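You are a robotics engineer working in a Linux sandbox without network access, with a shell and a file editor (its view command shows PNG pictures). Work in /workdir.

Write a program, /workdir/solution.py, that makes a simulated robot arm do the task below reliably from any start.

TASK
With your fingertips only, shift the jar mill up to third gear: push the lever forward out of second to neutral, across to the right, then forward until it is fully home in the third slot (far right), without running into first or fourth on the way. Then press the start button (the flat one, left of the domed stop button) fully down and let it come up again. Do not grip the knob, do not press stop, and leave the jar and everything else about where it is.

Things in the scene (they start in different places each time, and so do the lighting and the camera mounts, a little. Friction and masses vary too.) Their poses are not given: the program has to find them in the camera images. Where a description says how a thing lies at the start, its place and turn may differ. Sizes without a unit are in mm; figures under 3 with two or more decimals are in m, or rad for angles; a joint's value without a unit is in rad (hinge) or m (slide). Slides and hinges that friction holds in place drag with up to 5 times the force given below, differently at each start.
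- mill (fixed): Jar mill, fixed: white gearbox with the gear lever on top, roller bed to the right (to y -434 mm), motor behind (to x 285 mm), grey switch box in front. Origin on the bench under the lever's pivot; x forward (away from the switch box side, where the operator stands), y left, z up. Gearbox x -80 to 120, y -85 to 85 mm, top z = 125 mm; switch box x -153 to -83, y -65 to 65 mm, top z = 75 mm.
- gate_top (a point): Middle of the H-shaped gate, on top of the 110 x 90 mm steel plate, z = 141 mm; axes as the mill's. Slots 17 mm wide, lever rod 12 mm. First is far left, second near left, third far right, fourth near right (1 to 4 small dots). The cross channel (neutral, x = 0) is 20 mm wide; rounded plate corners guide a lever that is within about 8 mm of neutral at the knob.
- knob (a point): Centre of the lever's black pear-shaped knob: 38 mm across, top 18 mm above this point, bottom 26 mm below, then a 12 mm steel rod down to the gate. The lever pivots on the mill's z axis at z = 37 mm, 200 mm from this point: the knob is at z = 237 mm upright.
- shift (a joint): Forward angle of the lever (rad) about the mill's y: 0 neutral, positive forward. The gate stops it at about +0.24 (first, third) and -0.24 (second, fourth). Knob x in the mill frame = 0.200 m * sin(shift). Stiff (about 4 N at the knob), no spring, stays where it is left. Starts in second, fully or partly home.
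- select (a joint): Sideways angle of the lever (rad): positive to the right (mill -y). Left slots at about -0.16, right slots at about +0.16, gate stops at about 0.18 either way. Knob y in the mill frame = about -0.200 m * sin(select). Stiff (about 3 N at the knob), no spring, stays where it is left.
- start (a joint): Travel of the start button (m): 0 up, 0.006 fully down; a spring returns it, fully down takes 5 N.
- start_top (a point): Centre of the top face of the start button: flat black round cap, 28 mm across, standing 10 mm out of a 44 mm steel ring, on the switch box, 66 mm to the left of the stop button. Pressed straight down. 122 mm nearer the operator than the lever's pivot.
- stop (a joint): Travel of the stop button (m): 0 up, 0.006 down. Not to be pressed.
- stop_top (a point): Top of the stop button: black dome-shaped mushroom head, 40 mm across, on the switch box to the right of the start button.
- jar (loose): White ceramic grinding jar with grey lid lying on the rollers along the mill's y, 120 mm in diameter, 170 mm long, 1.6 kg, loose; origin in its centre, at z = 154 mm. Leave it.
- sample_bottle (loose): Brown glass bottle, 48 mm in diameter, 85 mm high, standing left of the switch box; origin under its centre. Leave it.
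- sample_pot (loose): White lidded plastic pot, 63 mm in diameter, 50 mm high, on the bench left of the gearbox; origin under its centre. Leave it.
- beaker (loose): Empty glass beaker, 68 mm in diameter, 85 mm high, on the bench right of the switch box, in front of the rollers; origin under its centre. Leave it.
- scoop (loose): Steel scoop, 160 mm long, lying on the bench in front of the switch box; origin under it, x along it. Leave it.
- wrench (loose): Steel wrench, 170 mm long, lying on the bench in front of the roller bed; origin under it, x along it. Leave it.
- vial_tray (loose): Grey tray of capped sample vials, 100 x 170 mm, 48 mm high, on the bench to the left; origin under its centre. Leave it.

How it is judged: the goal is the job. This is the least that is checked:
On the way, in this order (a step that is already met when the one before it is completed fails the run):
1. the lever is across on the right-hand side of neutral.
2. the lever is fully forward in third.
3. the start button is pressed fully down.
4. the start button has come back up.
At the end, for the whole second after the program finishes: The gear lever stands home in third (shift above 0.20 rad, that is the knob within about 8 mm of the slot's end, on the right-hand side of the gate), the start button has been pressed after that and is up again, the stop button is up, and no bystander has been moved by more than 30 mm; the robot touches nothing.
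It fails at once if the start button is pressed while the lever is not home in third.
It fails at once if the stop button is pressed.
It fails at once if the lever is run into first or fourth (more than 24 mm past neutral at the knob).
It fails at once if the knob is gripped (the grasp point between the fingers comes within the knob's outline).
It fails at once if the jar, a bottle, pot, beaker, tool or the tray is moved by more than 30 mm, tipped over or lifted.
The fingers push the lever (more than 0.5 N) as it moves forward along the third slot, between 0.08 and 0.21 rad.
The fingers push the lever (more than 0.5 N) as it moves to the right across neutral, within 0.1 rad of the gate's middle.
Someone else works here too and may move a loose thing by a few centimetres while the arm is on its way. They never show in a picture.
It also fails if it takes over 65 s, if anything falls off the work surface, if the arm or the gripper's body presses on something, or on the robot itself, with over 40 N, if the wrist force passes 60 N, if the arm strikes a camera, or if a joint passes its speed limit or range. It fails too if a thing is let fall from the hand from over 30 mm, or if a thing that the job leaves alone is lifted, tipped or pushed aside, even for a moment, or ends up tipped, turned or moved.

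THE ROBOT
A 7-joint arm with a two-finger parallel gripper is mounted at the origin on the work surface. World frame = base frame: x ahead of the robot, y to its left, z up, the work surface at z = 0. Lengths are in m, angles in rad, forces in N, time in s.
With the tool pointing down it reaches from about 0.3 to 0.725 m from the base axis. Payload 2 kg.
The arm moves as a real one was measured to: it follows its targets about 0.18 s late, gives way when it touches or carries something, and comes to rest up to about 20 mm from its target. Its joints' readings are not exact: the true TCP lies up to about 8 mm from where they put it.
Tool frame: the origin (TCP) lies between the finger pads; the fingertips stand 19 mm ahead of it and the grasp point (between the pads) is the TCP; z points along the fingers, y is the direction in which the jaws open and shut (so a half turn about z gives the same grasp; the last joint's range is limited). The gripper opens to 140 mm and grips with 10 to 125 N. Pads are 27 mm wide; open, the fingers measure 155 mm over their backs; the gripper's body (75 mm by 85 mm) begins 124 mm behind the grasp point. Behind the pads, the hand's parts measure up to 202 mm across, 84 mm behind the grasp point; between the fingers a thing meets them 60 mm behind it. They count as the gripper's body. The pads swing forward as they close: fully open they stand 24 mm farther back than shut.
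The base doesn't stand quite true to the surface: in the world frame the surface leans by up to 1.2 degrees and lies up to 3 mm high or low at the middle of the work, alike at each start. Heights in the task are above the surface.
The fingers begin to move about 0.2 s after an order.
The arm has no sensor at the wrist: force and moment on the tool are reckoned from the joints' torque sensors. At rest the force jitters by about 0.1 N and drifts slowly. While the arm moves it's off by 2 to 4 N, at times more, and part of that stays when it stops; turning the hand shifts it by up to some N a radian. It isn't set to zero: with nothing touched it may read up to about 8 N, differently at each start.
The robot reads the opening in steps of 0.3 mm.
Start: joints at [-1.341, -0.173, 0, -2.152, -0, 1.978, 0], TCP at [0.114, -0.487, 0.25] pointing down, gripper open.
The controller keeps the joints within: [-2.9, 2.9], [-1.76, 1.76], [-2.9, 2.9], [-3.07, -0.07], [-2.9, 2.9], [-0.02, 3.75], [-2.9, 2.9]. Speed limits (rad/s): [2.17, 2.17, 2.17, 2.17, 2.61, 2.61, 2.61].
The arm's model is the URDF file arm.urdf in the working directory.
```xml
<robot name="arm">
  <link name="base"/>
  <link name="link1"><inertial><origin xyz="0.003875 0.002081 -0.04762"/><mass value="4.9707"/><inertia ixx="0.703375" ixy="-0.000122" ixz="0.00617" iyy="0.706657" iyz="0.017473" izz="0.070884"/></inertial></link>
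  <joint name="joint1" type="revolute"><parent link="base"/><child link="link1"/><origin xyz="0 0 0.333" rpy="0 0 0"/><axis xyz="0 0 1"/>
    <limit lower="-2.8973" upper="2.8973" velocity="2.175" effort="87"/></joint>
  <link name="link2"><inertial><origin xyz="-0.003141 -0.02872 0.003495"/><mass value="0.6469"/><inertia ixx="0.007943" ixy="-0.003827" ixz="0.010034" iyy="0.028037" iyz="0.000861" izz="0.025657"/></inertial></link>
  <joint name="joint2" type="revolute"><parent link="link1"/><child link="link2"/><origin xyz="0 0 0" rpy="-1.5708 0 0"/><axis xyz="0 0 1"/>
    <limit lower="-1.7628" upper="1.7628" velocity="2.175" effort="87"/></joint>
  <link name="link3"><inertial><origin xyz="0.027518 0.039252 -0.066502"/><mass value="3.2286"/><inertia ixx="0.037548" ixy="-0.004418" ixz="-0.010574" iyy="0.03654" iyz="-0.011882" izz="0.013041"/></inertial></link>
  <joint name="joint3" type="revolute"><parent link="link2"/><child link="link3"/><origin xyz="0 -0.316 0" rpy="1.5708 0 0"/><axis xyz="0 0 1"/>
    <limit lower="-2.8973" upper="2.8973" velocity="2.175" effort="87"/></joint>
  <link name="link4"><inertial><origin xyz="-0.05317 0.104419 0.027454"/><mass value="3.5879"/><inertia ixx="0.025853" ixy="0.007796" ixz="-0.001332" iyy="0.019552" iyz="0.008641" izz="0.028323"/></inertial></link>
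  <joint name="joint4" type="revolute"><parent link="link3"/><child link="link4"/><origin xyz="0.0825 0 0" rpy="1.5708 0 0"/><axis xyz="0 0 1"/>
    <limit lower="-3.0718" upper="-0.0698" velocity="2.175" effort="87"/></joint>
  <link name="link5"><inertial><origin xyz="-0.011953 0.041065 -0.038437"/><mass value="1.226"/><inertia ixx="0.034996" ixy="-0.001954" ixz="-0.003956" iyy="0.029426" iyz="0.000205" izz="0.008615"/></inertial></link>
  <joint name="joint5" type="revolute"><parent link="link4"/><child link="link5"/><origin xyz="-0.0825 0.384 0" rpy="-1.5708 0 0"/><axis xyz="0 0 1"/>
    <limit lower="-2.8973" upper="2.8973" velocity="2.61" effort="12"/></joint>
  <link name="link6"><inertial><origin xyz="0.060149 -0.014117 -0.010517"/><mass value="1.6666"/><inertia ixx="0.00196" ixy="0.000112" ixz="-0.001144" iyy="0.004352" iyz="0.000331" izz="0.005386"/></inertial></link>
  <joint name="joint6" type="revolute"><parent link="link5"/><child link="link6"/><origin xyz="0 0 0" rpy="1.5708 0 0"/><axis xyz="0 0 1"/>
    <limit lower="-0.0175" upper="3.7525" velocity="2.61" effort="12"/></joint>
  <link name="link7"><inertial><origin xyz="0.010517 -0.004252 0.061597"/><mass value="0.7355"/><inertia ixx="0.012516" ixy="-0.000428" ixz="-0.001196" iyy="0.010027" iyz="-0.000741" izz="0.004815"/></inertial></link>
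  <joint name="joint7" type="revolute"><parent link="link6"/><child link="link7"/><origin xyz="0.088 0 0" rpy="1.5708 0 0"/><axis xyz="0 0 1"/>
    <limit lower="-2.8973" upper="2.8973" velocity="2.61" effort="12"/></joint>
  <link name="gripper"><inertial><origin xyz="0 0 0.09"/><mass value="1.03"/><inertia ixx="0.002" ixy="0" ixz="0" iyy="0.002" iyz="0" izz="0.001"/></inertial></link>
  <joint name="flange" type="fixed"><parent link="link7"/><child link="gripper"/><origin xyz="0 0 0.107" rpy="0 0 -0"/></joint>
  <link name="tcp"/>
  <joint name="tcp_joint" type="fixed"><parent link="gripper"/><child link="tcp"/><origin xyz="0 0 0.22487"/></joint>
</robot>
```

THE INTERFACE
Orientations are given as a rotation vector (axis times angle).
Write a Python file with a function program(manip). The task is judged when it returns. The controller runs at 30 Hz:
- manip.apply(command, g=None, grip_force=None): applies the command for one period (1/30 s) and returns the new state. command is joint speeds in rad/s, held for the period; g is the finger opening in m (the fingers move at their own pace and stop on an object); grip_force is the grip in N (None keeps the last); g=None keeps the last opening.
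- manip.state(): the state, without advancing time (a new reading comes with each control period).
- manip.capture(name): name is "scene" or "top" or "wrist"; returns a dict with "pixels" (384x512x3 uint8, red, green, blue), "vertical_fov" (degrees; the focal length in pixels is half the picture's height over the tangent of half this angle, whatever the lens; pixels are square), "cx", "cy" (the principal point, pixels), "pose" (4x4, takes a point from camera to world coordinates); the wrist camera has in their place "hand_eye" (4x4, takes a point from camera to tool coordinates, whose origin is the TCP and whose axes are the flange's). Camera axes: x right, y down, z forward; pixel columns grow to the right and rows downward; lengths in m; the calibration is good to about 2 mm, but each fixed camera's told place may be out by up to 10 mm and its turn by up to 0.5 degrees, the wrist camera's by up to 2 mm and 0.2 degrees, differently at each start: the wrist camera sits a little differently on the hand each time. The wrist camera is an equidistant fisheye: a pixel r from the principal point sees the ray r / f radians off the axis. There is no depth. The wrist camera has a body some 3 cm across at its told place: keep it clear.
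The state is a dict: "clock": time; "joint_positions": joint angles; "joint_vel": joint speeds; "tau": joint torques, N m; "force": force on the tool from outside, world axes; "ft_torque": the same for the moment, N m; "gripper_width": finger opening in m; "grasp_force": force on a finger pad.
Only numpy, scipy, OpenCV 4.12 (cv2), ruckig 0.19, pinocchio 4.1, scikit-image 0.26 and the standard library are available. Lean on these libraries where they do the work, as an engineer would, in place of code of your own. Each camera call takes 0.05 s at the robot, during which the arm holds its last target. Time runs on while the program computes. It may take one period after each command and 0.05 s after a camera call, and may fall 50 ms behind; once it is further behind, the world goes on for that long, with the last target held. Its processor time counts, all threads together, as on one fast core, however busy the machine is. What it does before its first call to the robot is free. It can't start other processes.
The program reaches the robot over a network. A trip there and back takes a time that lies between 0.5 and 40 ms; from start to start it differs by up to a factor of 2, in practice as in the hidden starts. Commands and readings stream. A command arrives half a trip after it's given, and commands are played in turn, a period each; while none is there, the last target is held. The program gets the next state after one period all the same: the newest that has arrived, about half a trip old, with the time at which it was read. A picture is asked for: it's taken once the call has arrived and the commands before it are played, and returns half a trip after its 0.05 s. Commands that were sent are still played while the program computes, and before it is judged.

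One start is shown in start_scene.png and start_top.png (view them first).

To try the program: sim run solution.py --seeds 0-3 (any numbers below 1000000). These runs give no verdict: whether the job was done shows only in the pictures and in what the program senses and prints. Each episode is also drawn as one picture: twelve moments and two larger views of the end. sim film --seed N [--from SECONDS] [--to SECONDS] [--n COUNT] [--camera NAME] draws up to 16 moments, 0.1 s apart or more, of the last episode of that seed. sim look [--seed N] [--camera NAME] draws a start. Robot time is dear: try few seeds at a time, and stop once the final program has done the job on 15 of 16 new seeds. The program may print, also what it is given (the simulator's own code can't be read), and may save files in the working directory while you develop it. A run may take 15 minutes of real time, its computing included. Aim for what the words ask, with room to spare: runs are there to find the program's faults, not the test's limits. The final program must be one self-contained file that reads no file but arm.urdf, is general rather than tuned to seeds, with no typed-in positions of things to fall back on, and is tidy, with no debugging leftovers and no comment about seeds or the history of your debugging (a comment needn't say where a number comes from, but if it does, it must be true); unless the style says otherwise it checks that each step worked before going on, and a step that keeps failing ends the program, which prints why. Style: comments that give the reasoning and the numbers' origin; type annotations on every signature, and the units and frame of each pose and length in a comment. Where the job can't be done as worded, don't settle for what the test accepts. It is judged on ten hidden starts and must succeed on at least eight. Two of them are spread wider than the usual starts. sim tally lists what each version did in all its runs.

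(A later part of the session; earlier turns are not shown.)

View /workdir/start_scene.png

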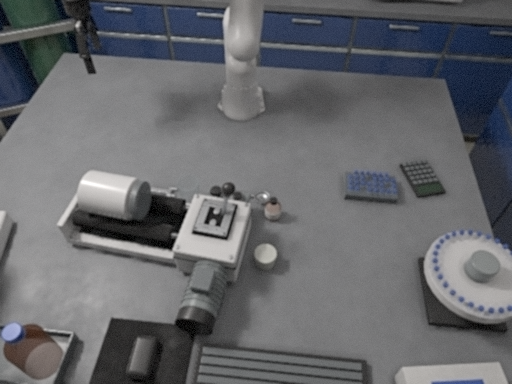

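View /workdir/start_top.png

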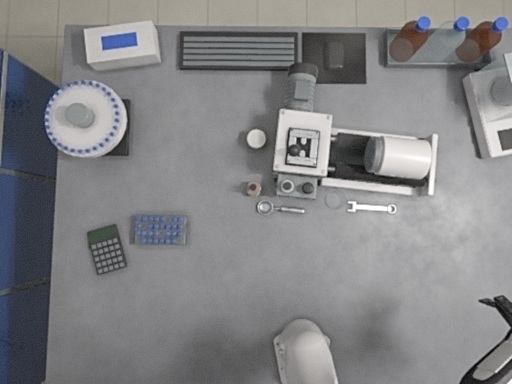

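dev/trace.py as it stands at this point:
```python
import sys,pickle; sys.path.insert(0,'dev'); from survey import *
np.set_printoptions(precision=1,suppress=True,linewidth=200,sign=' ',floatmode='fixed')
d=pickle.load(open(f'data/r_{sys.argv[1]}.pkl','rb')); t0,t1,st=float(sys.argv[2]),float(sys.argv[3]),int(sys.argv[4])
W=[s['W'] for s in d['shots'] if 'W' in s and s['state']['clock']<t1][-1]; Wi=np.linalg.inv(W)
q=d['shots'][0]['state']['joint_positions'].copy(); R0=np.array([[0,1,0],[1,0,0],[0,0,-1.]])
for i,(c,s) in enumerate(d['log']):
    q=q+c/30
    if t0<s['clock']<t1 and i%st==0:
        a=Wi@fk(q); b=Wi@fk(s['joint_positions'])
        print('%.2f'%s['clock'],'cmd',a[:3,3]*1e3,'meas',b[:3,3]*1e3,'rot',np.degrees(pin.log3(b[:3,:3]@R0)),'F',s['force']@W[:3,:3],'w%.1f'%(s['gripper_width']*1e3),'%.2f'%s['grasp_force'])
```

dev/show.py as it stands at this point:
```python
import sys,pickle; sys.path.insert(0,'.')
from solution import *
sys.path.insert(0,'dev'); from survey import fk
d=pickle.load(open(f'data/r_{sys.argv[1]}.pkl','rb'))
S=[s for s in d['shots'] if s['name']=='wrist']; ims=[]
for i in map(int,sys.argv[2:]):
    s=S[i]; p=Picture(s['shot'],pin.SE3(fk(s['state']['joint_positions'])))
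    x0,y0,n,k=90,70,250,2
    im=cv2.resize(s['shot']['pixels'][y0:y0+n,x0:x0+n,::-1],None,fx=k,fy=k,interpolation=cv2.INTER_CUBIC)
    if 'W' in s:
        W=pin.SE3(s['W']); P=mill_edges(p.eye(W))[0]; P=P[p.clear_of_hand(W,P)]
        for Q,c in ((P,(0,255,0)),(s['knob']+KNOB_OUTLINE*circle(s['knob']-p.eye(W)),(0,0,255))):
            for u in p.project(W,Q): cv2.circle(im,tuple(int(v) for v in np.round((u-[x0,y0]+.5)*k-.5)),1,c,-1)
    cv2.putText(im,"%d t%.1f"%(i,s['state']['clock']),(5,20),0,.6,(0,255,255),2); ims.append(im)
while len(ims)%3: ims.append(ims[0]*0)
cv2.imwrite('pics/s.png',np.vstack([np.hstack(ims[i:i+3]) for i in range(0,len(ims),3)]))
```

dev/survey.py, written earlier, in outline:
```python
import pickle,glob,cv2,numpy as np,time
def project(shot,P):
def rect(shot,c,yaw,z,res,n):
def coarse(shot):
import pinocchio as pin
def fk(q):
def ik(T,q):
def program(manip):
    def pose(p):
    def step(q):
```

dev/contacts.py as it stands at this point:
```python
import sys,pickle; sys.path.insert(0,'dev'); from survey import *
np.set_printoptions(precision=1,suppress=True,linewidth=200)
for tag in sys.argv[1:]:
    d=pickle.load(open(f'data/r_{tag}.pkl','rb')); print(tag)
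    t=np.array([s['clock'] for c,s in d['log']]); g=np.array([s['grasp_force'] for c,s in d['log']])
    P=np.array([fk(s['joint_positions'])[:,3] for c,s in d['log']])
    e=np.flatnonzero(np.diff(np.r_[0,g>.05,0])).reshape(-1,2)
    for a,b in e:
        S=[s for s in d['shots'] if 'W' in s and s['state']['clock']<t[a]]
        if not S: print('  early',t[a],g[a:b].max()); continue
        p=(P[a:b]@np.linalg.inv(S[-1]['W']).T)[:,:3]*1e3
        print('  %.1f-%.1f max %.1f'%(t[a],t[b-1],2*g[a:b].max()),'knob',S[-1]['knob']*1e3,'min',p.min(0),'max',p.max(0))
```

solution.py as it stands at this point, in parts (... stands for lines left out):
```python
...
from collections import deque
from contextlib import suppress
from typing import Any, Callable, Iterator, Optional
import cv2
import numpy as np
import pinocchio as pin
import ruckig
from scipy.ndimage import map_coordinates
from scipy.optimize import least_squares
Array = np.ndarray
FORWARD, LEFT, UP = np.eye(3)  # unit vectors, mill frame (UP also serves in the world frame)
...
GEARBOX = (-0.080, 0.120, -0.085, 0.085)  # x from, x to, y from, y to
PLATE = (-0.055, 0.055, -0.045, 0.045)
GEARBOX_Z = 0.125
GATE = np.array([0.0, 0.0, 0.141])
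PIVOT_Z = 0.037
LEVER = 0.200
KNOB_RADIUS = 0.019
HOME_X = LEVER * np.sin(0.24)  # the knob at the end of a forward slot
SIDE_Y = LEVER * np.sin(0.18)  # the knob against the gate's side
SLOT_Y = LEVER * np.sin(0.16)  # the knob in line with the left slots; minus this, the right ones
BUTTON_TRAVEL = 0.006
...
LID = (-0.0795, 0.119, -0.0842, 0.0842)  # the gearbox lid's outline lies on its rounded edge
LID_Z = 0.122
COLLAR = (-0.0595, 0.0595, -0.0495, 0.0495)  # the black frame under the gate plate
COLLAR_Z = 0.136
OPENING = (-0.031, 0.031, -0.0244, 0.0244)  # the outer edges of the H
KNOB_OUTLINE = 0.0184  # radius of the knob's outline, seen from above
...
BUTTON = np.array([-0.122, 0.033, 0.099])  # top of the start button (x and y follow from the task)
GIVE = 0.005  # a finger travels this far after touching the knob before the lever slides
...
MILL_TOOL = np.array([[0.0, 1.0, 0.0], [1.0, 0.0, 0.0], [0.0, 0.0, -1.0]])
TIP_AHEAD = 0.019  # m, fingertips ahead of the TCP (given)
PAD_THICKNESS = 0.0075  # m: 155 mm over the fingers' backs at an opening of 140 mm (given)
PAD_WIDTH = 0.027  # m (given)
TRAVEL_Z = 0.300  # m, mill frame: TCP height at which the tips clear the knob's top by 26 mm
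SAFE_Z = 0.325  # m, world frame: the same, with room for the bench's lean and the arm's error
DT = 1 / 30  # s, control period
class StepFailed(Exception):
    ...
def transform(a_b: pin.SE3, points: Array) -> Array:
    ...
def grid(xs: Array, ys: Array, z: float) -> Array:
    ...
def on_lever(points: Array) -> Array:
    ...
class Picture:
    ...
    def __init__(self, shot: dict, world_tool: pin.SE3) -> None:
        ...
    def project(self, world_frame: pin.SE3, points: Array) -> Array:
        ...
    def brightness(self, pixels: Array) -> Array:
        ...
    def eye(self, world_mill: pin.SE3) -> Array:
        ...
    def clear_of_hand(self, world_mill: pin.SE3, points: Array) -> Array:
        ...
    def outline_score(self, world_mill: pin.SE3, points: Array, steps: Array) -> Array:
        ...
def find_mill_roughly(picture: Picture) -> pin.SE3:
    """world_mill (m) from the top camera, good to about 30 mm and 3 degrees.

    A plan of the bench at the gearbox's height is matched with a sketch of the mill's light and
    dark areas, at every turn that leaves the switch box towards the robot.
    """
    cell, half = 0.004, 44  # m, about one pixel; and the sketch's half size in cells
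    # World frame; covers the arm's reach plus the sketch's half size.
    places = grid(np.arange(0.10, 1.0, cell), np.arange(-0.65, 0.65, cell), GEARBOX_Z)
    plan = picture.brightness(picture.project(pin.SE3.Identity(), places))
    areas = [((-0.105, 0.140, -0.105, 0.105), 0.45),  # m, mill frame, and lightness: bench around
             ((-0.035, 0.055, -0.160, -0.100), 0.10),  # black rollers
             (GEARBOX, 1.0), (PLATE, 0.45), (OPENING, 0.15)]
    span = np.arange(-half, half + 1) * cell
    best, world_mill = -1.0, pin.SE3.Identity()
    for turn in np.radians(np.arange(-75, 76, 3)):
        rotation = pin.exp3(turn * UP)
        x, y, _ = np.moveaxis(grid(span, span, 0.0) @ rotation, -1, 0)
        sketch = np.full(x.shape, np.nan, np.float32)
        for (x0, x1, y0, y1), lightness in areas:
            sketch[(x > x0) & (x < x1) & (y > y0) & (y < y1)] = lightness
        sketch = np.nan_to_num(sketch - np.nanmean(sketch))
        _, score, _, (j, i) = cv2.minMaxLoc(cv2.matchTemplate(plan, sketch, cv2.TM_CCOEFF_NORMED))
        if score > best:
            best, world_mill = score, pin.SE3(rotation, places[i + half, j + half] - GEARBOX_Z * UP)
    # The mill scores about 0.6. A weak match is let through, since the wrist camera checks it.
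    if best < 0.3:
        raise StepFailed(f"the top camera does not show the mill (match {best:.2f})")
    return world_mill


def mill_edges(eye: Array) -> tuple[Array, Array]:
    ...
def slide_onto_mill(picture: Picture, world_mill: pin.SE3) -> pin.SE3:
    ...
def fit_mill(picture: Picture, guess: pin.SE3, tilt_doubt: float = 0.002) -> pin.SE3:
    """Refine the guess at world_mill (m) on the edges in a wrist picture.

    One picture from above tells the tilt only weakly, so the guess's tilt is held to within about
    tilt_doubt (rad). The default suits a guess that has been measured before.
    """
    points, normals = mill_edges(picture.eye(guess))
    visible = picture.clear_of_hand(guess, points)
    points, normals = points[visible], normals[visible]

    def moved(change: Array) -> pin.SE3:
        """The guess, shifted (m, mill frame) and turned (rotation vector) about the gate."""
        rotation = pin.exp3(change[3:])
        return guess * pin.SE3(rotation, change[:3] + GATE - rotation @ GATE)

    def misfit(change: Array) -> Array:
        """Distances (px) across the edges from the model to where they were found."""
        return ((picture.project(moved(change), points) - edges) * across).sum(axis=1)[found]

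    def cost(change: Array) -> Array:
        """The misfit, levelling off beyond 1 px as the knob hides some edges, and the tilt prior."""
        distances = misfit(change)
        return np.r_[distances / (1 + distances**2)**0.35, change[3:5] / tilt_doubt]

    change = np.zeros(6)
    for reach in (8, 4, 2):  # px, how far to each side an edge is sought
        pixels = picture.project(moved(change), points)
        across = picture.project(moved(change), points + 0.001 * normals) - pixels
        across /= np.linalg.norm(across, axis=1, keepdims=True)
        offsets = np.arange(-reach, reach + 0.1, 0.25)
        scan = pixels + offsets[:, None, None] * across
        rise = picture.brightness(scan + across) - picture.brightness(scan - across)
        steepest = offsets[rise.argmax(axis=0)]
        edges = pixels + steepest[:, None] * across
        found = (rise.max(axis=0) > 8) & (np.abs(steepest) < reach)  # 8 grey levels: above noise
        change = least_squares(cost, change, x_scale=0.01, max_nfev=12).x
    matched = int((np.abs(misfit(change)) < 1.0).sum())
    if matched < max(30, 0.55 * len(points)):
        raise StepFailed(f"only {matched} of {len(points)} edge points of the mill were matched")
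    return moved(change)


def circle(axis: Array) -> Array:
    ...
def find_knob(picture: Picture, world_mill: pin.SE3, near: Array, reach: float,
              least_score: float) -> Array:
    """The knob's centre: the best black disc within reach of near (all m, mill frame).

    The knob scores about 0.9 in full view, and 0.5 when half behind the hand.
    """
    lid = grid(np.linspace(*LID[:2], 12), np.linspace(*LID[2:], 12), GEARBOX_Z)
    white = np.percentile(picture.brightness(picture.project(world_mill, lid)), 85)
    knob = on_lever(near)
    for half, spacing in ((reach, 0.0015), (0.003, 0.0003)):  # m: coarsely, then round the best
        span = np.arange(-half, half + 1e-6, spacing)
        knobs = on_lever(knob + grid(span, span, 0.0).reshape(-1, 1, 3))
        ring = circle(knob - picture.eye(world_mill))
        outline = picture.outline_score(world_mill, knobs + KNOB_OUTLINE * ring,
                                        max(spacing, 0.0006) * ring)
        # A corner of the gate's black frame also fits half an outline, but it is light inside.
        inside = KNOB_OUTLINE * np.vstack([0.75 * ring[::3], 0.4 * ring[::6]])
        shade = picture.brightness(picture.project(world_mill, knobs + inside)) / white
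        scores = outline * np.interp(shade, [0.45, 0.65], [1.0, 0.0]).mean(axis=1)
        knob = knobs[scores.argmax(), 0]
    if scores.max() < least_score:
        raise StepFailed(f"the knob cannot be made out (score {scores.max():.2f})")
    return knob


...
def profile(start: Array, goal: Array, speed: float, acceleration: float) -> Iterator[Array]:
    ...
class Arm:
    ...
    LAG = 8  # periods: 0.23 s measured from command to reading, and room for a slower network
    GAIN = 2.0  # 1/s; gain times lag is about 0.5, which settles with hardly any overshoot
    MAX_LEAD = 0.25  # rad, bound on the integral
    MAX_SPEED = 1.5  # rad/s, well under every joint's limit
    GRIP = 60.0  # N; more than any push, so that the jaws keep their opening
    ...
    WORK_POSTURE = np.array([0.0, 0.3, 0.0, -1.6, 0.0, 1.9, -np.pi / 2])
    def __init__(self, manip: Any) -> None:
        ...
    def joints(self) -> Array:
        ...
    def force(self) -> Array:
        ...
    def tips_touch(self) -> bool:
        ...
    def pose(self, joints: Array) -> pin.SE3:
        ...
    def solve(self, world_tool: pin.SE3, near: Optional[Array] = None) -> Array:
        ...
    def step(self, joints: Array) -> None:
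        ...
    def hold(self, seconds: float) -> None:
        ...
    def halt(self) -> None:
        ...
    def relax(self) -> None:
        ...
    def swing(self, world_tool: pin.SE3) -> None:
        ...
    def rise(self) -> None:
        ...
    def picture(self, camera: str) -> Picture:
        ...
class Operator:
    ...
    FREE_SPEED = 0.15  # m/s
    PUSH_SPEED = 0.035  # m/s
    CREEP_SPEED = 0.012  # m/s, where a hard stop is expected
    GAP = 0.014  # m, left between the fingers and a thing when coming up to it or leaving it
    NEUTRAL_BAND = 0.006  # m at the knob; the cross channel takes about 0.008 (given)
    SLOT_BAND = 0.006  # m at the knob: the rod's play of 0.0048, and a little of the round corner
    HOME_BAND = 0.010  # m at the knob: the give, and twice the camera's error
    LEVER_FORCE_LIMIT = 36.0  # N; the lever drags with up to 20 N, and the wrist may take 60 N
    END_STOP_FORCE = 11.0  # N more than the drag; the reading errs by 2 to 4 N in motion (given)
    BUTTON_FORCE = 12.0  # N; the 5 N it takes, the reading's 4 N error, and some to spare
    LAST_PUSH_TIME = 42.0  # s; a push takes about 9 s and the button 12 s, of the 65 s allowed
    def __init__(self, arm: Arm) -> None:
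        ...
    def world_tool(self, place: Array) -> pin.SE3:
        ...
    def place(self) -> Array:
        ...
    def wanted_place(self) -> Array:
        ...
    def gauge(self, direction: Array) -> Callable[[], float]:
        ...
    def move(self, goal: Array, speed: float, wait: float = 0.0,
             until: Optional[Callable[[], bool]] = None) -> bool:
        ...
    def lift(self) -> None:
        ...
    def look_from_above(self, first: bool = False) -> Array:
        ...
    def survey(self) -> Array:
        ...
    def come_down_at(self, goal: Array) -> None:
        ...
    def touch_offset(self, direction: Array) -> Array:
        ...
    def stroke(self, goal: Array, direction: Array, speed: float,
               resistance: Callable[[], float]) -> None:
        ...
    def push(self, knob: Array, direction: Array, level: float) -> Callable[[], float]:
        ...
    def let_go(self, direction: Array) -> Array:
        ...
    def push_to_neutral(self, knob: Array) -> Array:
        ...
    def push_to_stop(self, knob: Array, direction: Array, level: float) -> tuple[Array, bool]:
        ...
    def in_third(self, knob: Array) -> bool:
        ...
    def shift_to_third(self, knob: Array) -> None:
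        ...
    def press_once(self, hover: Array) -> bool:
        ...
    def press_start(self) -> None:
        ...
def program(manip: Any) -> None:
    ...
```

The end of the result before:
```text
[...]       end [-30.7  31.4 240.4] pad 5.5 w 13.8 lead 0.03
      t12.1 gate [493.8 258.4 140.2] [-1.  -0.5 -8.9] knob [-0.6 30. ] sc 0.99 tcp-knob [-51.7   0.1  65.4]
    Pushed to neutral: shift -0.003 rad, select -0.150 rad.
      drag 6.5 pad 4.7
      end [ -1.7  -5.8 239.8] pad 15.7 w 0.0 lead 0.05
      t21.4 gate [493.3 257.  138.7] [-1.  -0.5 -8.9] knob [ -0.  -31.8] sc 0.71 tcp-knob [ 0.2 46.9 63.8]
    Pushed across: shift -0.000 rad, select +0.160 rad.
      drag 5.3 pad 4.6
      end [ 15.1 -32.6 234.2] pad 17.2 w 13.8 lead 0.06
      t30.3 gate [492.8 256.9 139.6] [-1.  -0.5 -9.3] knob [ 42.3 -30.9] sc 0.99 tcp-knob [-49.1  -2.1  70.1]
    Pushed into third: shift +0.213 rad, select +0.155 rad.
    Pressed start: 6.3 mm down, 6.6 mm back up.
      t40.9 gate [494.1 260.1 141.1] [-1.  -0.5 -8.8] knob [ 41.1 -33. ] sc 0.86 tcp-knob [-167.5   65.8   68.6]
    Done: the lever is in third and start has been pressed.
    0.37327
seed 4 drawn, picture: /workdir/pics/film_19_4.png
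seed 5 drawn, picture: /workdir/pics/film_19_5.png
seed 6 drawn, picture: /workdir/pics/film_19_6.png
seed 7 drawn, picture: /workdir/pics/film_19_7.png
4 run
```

```bash
cd /workdir; python3 dev/trace.py 0.41498 34 39 4; python3 dev/contacts.py 0.39992 0.37947 0.38955 0.41498 0.37327 | cut -c1-24 | paste -s | fold -w 200; python3 dev/show.py 0.38955 0 2 3 5 7 9
```

View /workdir/pics/s.png

```text
34.02 cmd [-119.5   32.7  125.7] meas [-122.9   33.2  129.7] rot [ 0.0 -0.1  0.1] F [-2.7 -1.2  3.9] w0.0 0.00
34.15 cmd [-119.6   33.1  123.8] meas [-123.0   33.2  127.8] rot [ 0.0 -0.1  0.1] F [-2.0 -1.2  3.5] w0.0 0.00
34.28 cmd [-119.7   33.4  122.1] meas [-123.0   33.3  125.9] rot [ 0.0 -0.1  0.1] F [-1.3 -1.1  3.0] w0.0 0.00
34.42 cmd [-119.8   33.8  120.4] meas [-122.9   33.4  124.0] rot [-0.0 -0.0  0.1] F [-1.5 -0.6  3.2] w0.0 0.00
34.55 cmd [-120.0   34.2  118.7] meas [-122.8   33.5  122.3] rot [-0.0 -0.0  0.1] F [-1.8 -0.8  3.1] w0.0 0.00
34.68 cmd [-120.3   34.7  117.2] meas [-122.7   33.6  120.6] rot [-0.0 -0.0  0.1] F [-2.4 -0.5  2.7] w0.0 0.00
34.82 cmd [-120.6   35.1  115.6] meas [-122.8   33.7  119.0] rot [-0.0  0.0  0.1] F [-3.7 -0.9  2.2] w0.0 0.00
34.95 cmd [-121.0   35.6  114.0] meas [-123.0   34.1  117.4] rot [-0.0  0.0  0.2] F [-3.9 -1.3  2.0] w0.0 0.46
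35.08 cmd [-121.3   36.0  113.0] meas [-123.0   34.1  116.9] rot [-0.0 -0.0  0.3] F [-4.0 -2.2  3.3] w0.0 0.79
35.22 cmd [-121.7   36.5  111.0] meas [-123.0   34.1  116.7] rot [-0.1 -0.1  0.3] F [-3.9 -2.1  3.5] w0.0 0.85
35.35 cmd [-122.1   37.0  108.8] meas [-123.0   34.1  115.9] rot [-0.0 -0.1  0.3] F [-4.1 -1.9  3.6] w0.0 1.09
35.48 cmd [-122.6   37.6  106.5] meas [-123.1   34.2  114.6] rot [-0.0 -0.2  0.4] F [-3.7 -2.0  4.1] w0.0 1.45
35.62 cmd [-123.1   38.2  104.1] meas [-123.1   34.2  113.4] rot [-0.0 -0.2  0.4] F [-3.8 -2.5  4.3] w0.0 1.82
35.75 cmd [-123.7   38.8  101.7] meas [-123.1   34.3  112.1] rot [-0.0 -0.2  0.4] F [-3.7 -3.0  5.4] w0.0 2.18
35.88 cmd [-124.1   39.3  100.6] meas [-123.1   34.3  111.2] rot [-0.0 -0.2  0.4] F [-4.9 -4.2  9.6] w0.0 3.97
36.02 cmd [-124.5   39.8   99.3] meas [-123.1   34.3  111.2] rot [-0.0 -0.2  0.4] F [-4.9 -4.3  9.5] w0.0 4.06
36.15 cmd [-125.0   40.4   97.9] meas [-123.2   34.3  111.2] rot [-0.0 -0.2  0.4] F [-4.9 -4.6  9.6] w0.0 4.19
36.28 cmd [-125.5   40.9   96.4] meas [-123.2   34.3  111.2] rot [-0.0 -0.2  0.4] F [-4.6 -4.7  9.9] w0.0 4.44
36.42 cmd [-126.0   41.4   95.0] meas [-123.2   34.4  111.2] rot [-0.0 -0.2  0.4] F [-4.3 -4.9 10.5] w0.0 4.67
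36.55 cmd [-126.4   41.9   93.6] meas [-123.2   34.4  111.1] rot [-0.0 -0.2  0.4] F [-4.4 -5.3 11.3] w0.0 5.18
36.68 cmd [-126.9   42.4   92.1] meas [-123.3   34.4  111.1] rot [-0.0 -0.2  0.4] F [-4.4 -5.6 12.3] w0.0 5.65
36.82 cmd [-127.4   42.9   90.7] meas [-123.3   34.4  111.1] rot [-0.0 -0.2  0.4] F [-4.4 -6.1 13.2] w0.0 6.12
36.95 cmd [-125.7   41.0   96.0] meas [-123.3   34.4  111.1] rot [-0.1 -0.2  0.4] F [-4.8 -5.3 13.8] w0.0 6.40
37.08 cmd [-125.7   41.1   96.0] meas [-123.3   34.4  111.1] rot [-0.1 -0.2  0.4] F [-4.9 -5.4 13.8] w0.0 6.41
37.22 cmd [-123.3   34.4  111.6] meas [-123.2   34.4  111.2] rot [-0.1 -0.2  0.4] F [-5.0 -5.4 11.8] w0.0 5.76
37.35 cmd [-123.5   34.6  113.1] meas [-123.0   34.3  111.4] rot [-0.0 -0.3  0.4] F [-5.5 -2.9  5.1] w0.0 2.38
37.48 cmd [-123.6   34.7  114.7] meas [-123.0   34.3  111.5] rot [-0.0 -0.3  0.4] F [-5.5 -3.0  5.1] w0.0 2.37
37.62 cmd [-123.8   34.9  116.6] meas [-123.0   34.3  111.9] rot [-0.0 -0.3  0.4] F [-5.6 -2.6  4.6] w0.0 2.23
37.75 cmd [-124.1   35.1  118.7] meas [-122.9   34.2  113.1] rot [-0.1 -0.2  0.4] F [-5.6 -2.7  3.2] w0.0 1.90
37.88 cmd [-124.4   35.4  120.9] meas [-122.9   34.2  114.3] rot [-0.1 -0.2  0.4] F [-5.4 -1.9  1.9] w0.0 1.54
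38.02 cmd [-124.7   35.8  123.2] meas [-122.8   34.1  115.5] rot [-0.1 -0.1  0.4] F [-4.9 -1.6  1.1] w0.0 1.21
38.15 cmd [-125.1   36.1  125.7] meas [-122.7   34.1  116.7] rot [-0.2 -0.1  0.3] F [-4.4 -1.6  0.0] w0.0 0.87
38.28 cmd [-125.6   36.5  127.8] meas [-122.1   34.4  118.0] rot [-0.1 -0.1  0.3] F [-3.4 -2.1 -2.5] w0.0 0.00
38.42 cmd [-126.5   36.9  131.7] meas [-120.7   35.1  119.3] rot [-0.1 -0.3  0.3] F [-3.7 -2.4 -1.3] w0.0 0.00
38.55 cmd [-128.0   37.5  139.2] meas [-120.6   35.1  121.2] rot [-0.1 -0.2  0.3] F [-4.4 -1.6 -1.4] w0.0 0.00
38.68 cmd [-129.1   37.9  142.2] meas [-120.9   34.6  126.2] rot [-0.2 -0.1  0.3] F [-3.2 -1.8 -1.5] w0.0 0.00
38.82 cmd [-130.0   38.2  142.3] meas [-121.1   34.6  132.5] rot [-0.2 -0.2  0.3] F [-3.6 -2.4 -1.3] w0.0 0.00
38.95 cmd [-130.9   38.7  141.1] meas [-121.7   34.8  135.7] rot [-0.1 -0.3  0.4] F [-3.7 -1.4 -0.6] w0.0 0.00
0.39992	  7.3-9.8 max 5.2 knob [	  15.0-19.7 max 18.9 kno	  24.9-28.4 max 15.8 kno	  35.4-38.4 max 12.4 kno	0.37947	  7.2-9.8 max 6.2 knob [	  14.9-19.5 max 15.7 kno
	  24.5-28.2 max 17.0 kno	  34.9-37.8 max 14.1 kno	0.38955	  7.4-10.4 max 6.7 knob 	  15.4-19.7 max 16.7 kno	  24.8-28.6 max 17.8 kno	  35.3-38.1 max 12.6 kno
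	0.41498	  7.4-10.0 max 5.8 knob 	  15.1-19.2 max 15.1 kno	  24.4-28.1 max 17.1 kno	  35.0-38.2 max 12.8 kno	  40.5-43.4 max 10.2 kno	0.37327	  7.7-10.3 max 6
.3 knob 	  15.4-19.7 max 16.1 kno	  24.7-28.5 max 17.8 kno	  35.3-38.2 max 13.3 kno
```

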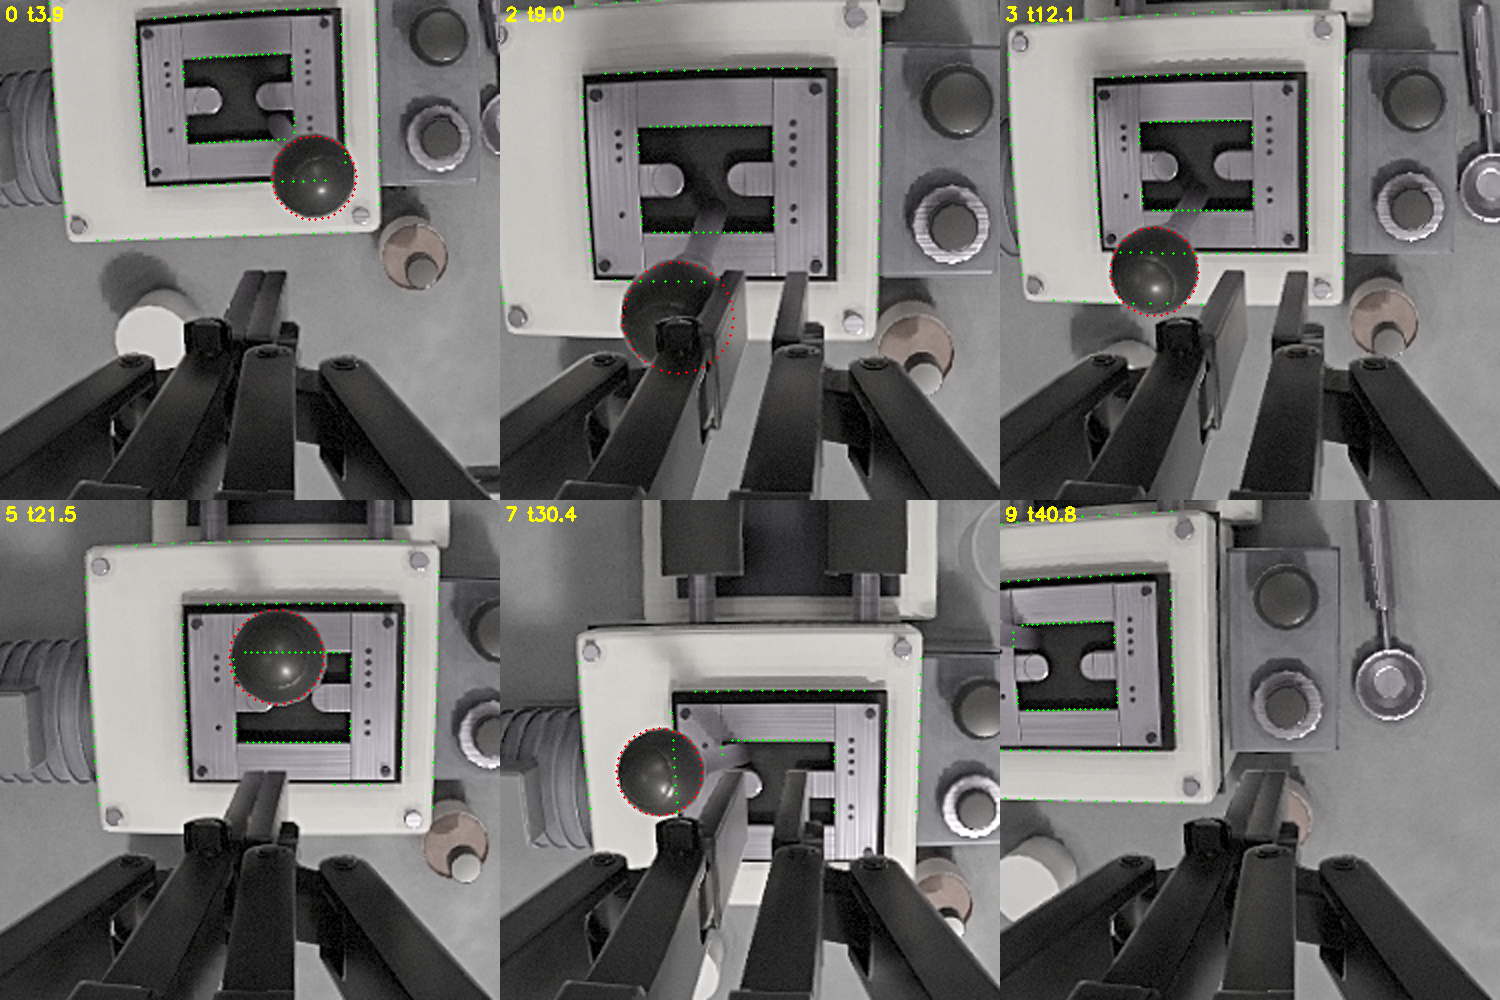

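```bash
cd /workdir; cat > dev/margins.py <<'E'
import sys,pickle; sys.path.insert(0,'dev'); from survey import fk
src=open('solution.py').read()
src=src.replace("    if matched <","    OUT.append('m%d/%d'%(matched,len(points)))\n    if matched <")
src=src.replace("        knob = knobs[scores.argmax(), 0]\n","        knob = knobs[scores.argmax(), 0]\n        if half>.02: OUT.append('k%.2f|%.2f'%(scores.max(),scores[np.linalg.norm(knobs[:,0]-knob,axis=1)>.008].max()))\n")
src=src.replace("    if best < 0.3","    OUT.append('top%.2f'%best)\n    if best < 0.3")
OUT=[]; exec(src); rng=np.random.default_rng(0)
mods={'plain':lambda p:p,'dark':lambda p:p*.5+rng.normal(0,4,p.shape),'bright':lambda p:cv2.GaussianBlur(p*1.5,(0,0),1)}
for tag in sys.argv[2:]:
  d=pickle.load(open(f'data/r_{tag}.pkl','rb'))
  for name in sys.argv[1].split(','):
    OUT.clear()
    for i,s in enumerate(d['shots']):
        sh=dict(s['shot']); sh['pixels']=np.clip(mods[name](sh['pixels'].astype(float)),0,255).astype(np.uint8)
        p=Picture(sh,pin.SE3(fk(s['state']['joint_positions'])))
        try:
            if i==0: W=find_mill_roughly(p); continue
            W=fit_mill(p,slide_onto_mill(p,W),.02) if i==1 else fit_mill(p,W)
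            z=fk(s['state']['joint_positions'])[2,3]
            if z>.28 and 'knob' in s: k=find_knob(p,W,np.zeros(3),HOME_X+.005,.5); OUT.append('e%.1f'%(np.linalg.norm(k-s['knob'])*1e3))
            if z<.16:
                zs=[W.actInv(fk(x['joint_positions'])[:3,3]) for c,x in d['log'] if x['clock']>s['state']['clock']]
                OUT.append('BTN%s'%np.round((min(zs,key=lambda v:v[2])-.013*UP)*1e3,1))
        except StepFailed as e: OUT.append('FAIL')
    print(name,' '.join(OUT))
E
python3 dev/margins.py plain,dark,bright 0.37758 0.39258 0.39992 0.37947 0.38955 0.41498 0.37327
```

```text
plain top0.67 m159/172 k0.91|0.39 e0.0 m125/140 m134/147 m142/166 k0.90|0.41 e0.0 m154/172 m130/145 k0.64|0.43 e0.0 m53/58 m73/82 k0.93|0.58 e0.0 m71/81 BTN[-121.5   32.3   95.8] m140/156 k0.89|0.33 e0.0
dark top0.67 m159/172 k0.86|0.37 e0.7 m125/139 m132/147 m138/165 k0.83|0.36 e0.4 m154/172 m130/145 k0.58|0.37 e0.4 m53/58 m71/81 k0.89|0.45 e0.6 m72/81 BTN[-121.5   32.4   95.9] m138/156 k0.82|0.32 e0.3
bright top0.58 m160/172 k0.88|0.50 e0.4 m121/139 m136/147 m141/166 k0.92|0.47 e0.9 m154/172 m126/145 k0.65|0.45 e0.7 m54/58 m75/81 k0.90|0.70 e1.1 m72/81 BTN[-121.4   32.2   95.3] m142/156 k0.90|0.37 e1.7
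plain top0.64 m148/172 k0.99|0.44 e0.0 m114/136 m131/147 m143/166 k0.94|0.42 e0.0 m148/172 m116/145 k0.85|0.46 e0.0 m53/59 m74/82 k0.99|0.51 e0.0 m78/81 BTN[-121.1   31.8   97.6] m131/156 k0.91|0.36 e0.0
dark top0.64 m149/172 k0.92|0.43 e0.6 m113/136 m130/147 m143/166 k0.89|0.39 e0.0 m145/172 m117/145 k0.77|0.39 e0.0 m55/59 m72/82 k0.97|0.44 e0.0 m78/81 BTN[-121.1   31.8   97.8] m132/156 k0.84|0.34 e0.0
bright top0.61 m150/172 k0.96|0.55 e0.6 m118/136 m133/147 m150/166 k0.98|0.50 e0.4 m150/172 m123/145 k0.82|0.50 e1.4 m50/59 m75/82 k0.91|0.62 e0.9 m76/78 BTN[-121.    31.7   97.4] m142/156 k0.92|0.43 e1.0
plain top0.66 m139/156 k0.93|0.39 e0.0 m115/133 m112/131 m125/148 k0.91|0.38 e0.0 m157/172 m131/148 k0.76|0.49 e0.3 m45/50 m70/77 k0.76|0.52 e0.0 m71/81 BTN[-121.7   33.    95.4] m132/156 k0.93|0.41 e0.3
dark top0.65 m138/156 k0.87|0.34 e0.0 m110/133 m112/131 m125/148 k0.85|0.34 e0.4 m155/172 m131/148 k0.71|0.43 e0.0 m43/50 m70/77 k0.74|0.46 e0.0 m72/81 BTN[-121.7   33.1   95.5] m127/156 k0.85|0.33 e0.3
bright top0.62 m138/156 k0.90|0.50 e1.1 m110/133 m112/131 m126/149 k0.92|0.43 e0.6 m158/172 m129/148 k0.76|0.41 e1.0 m44/51 m70/77 k0.72|0.61 e1.6 m69/80 BTN[-121.6   32.7   94.8] m131/156 k0.96|0.53 e1.0
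plain top0.57 m145/172 k0.96|0.43 e0.0 m119/137 m134/148 m143/166 k0.95|0.36 e0.0 m142/172 m131/145 k0.67|0.42 e0.0 m55/59 m74/82 k0.97|0.54 e0.0 m77/81 BTN[-120.6   30.4   97.5] m143/156 k0.91|0.37 e0.0
dark top0.57 m145/172 k0.88|0.39 e0.3 m119/137 m132/148 m142/166 k0.90|0.33 e0.3 m144/172 m128/145 k0.56|0.34 e0.7 m55/59 m72/83 k0.93|0.46 e0.4 m76/81 BTN[-120.5   30.4   97.3] m142/156 k0.86|0.34 e0.4
bright top0.56 m148/172 k0.94|0.53 e0.9 m118/137 m130/148 m144/166 k0.97|0.44 e0.9 m142/172 m124/145 k0.73|0.49 e1.8 m55/59 m73/82 k0.98|0.66 e1.0 m76/81 BTN[-120.3   30.3   96.9] m139/156 k0.96|0.80 e1.5
plain top0.67 m157/172 k0.97|0.36 e0.0 m122/139 m130/147 m144/166 k0.96|0.44 e0.0 m152/172 m122/145 k0.61|0.44 e0.3 m55/58 m74/81 k0.94|0.56 e0.0 m78/81 BTN[-120.5   30.5   97. ] m136/156 k0.88|0.38 e0.0
dark top0.67 m157/172 k0.90|0.38 e0.9 m122/139 m128/147 m144/166 k0.92|0.42 e0.3 m152/172 m122/145 k0.58|0.36 e0.3 m55/58 m71/81 k0.90|0.44 e0.0 m78/81 BTN[-120.6   30.3   97. ] m137/156 k0.78|0.35 e0.3
bright top0.65 m160/172 k0.95|0.45 e0.7 m118/139 m132/147 m147/166 k0.95|0.49 e1.0 m148/172 m127/145 k0.66|0.46 e0.4 m54/58 m74/81 k0.92|0.68 e1.6 m75/79 BTN[-120.5   30.1   96.3] m139/156 k0.91|0.45 e1.4
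plain top0.54 m150/172 k0.94|0.42 e0.0 m118/136 m132/148 m144/166 k0.99|0.35 e0.3 m147/172 m127/145 k0.69|0.41 e0.0 m54/58 m73/82 k0.99|0.52 e0.0 m75/81 BTN[-120.5   30.9   94.4] m137/156 k0.94|0.36 e0.0
dark top0.54 m148/172 k0.91|0.41 e0.3 m118/136 m133/148 m143/166 k0.97|0.34 e0.6 m149/172 m126/145 k0.65|0.34 e0.0 m54/58 m72/82 k0.96|0.40 e0.4 m76/81 BTN[-120.5   31.    94.4] m134/156 k0.82|0.33 e0.4
bright top0.53 m148/172 k0.94|0.47 e0.7 m113/136 m128/147 m138/162 k1.00|0.43 e0.9 m146/172 m125/145 k0.67|0.47 e0.3 m55/58 m72/81 k1.00|0.65 e0.9 m73/80 BTN[-120.3   30.9   93.9] m127/156 k0.97|0.56 e1.3
plain top0.55 m157/172 k0.91|0.47 e0.0 m112/139 m123/147 m133/158 k1.00|0.43 e0.0 m146/172 m127/145 k0.67|0.44 e0.0 m56/58 m74/81 k0.97|0.52 e0.0 m69/81 BTN[-121.    32.2   96.6] m129/156 k0.90|0.49 e0.0
dark top0.55 m156/172 k0.85|0.40 e1.0 m112/139 m123/147 m131/158 k0.98|0.39 e0.4 m145/172 m125/145 k0.63|0.38 e0.0 m55/58 m72/81 k0.96|0.44 e0.3 m68/81 BTN[-121.1   32.2   96.7] m129/156 k0.83|0.38 e0.3
bright top0.48 m155/172 k0.87|0.50 e1.8 m101/139 m121/147 m131/158 k0.96|0.44 e2.1 m140/166 m130/145 k0.73|0.49 e0.3 m52/58 m69/80 k0.92|0.62 e0.8 m67/79 BTN[-121.4   32.    97.2] m115/156 k0.88|0.46 e2.2
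```

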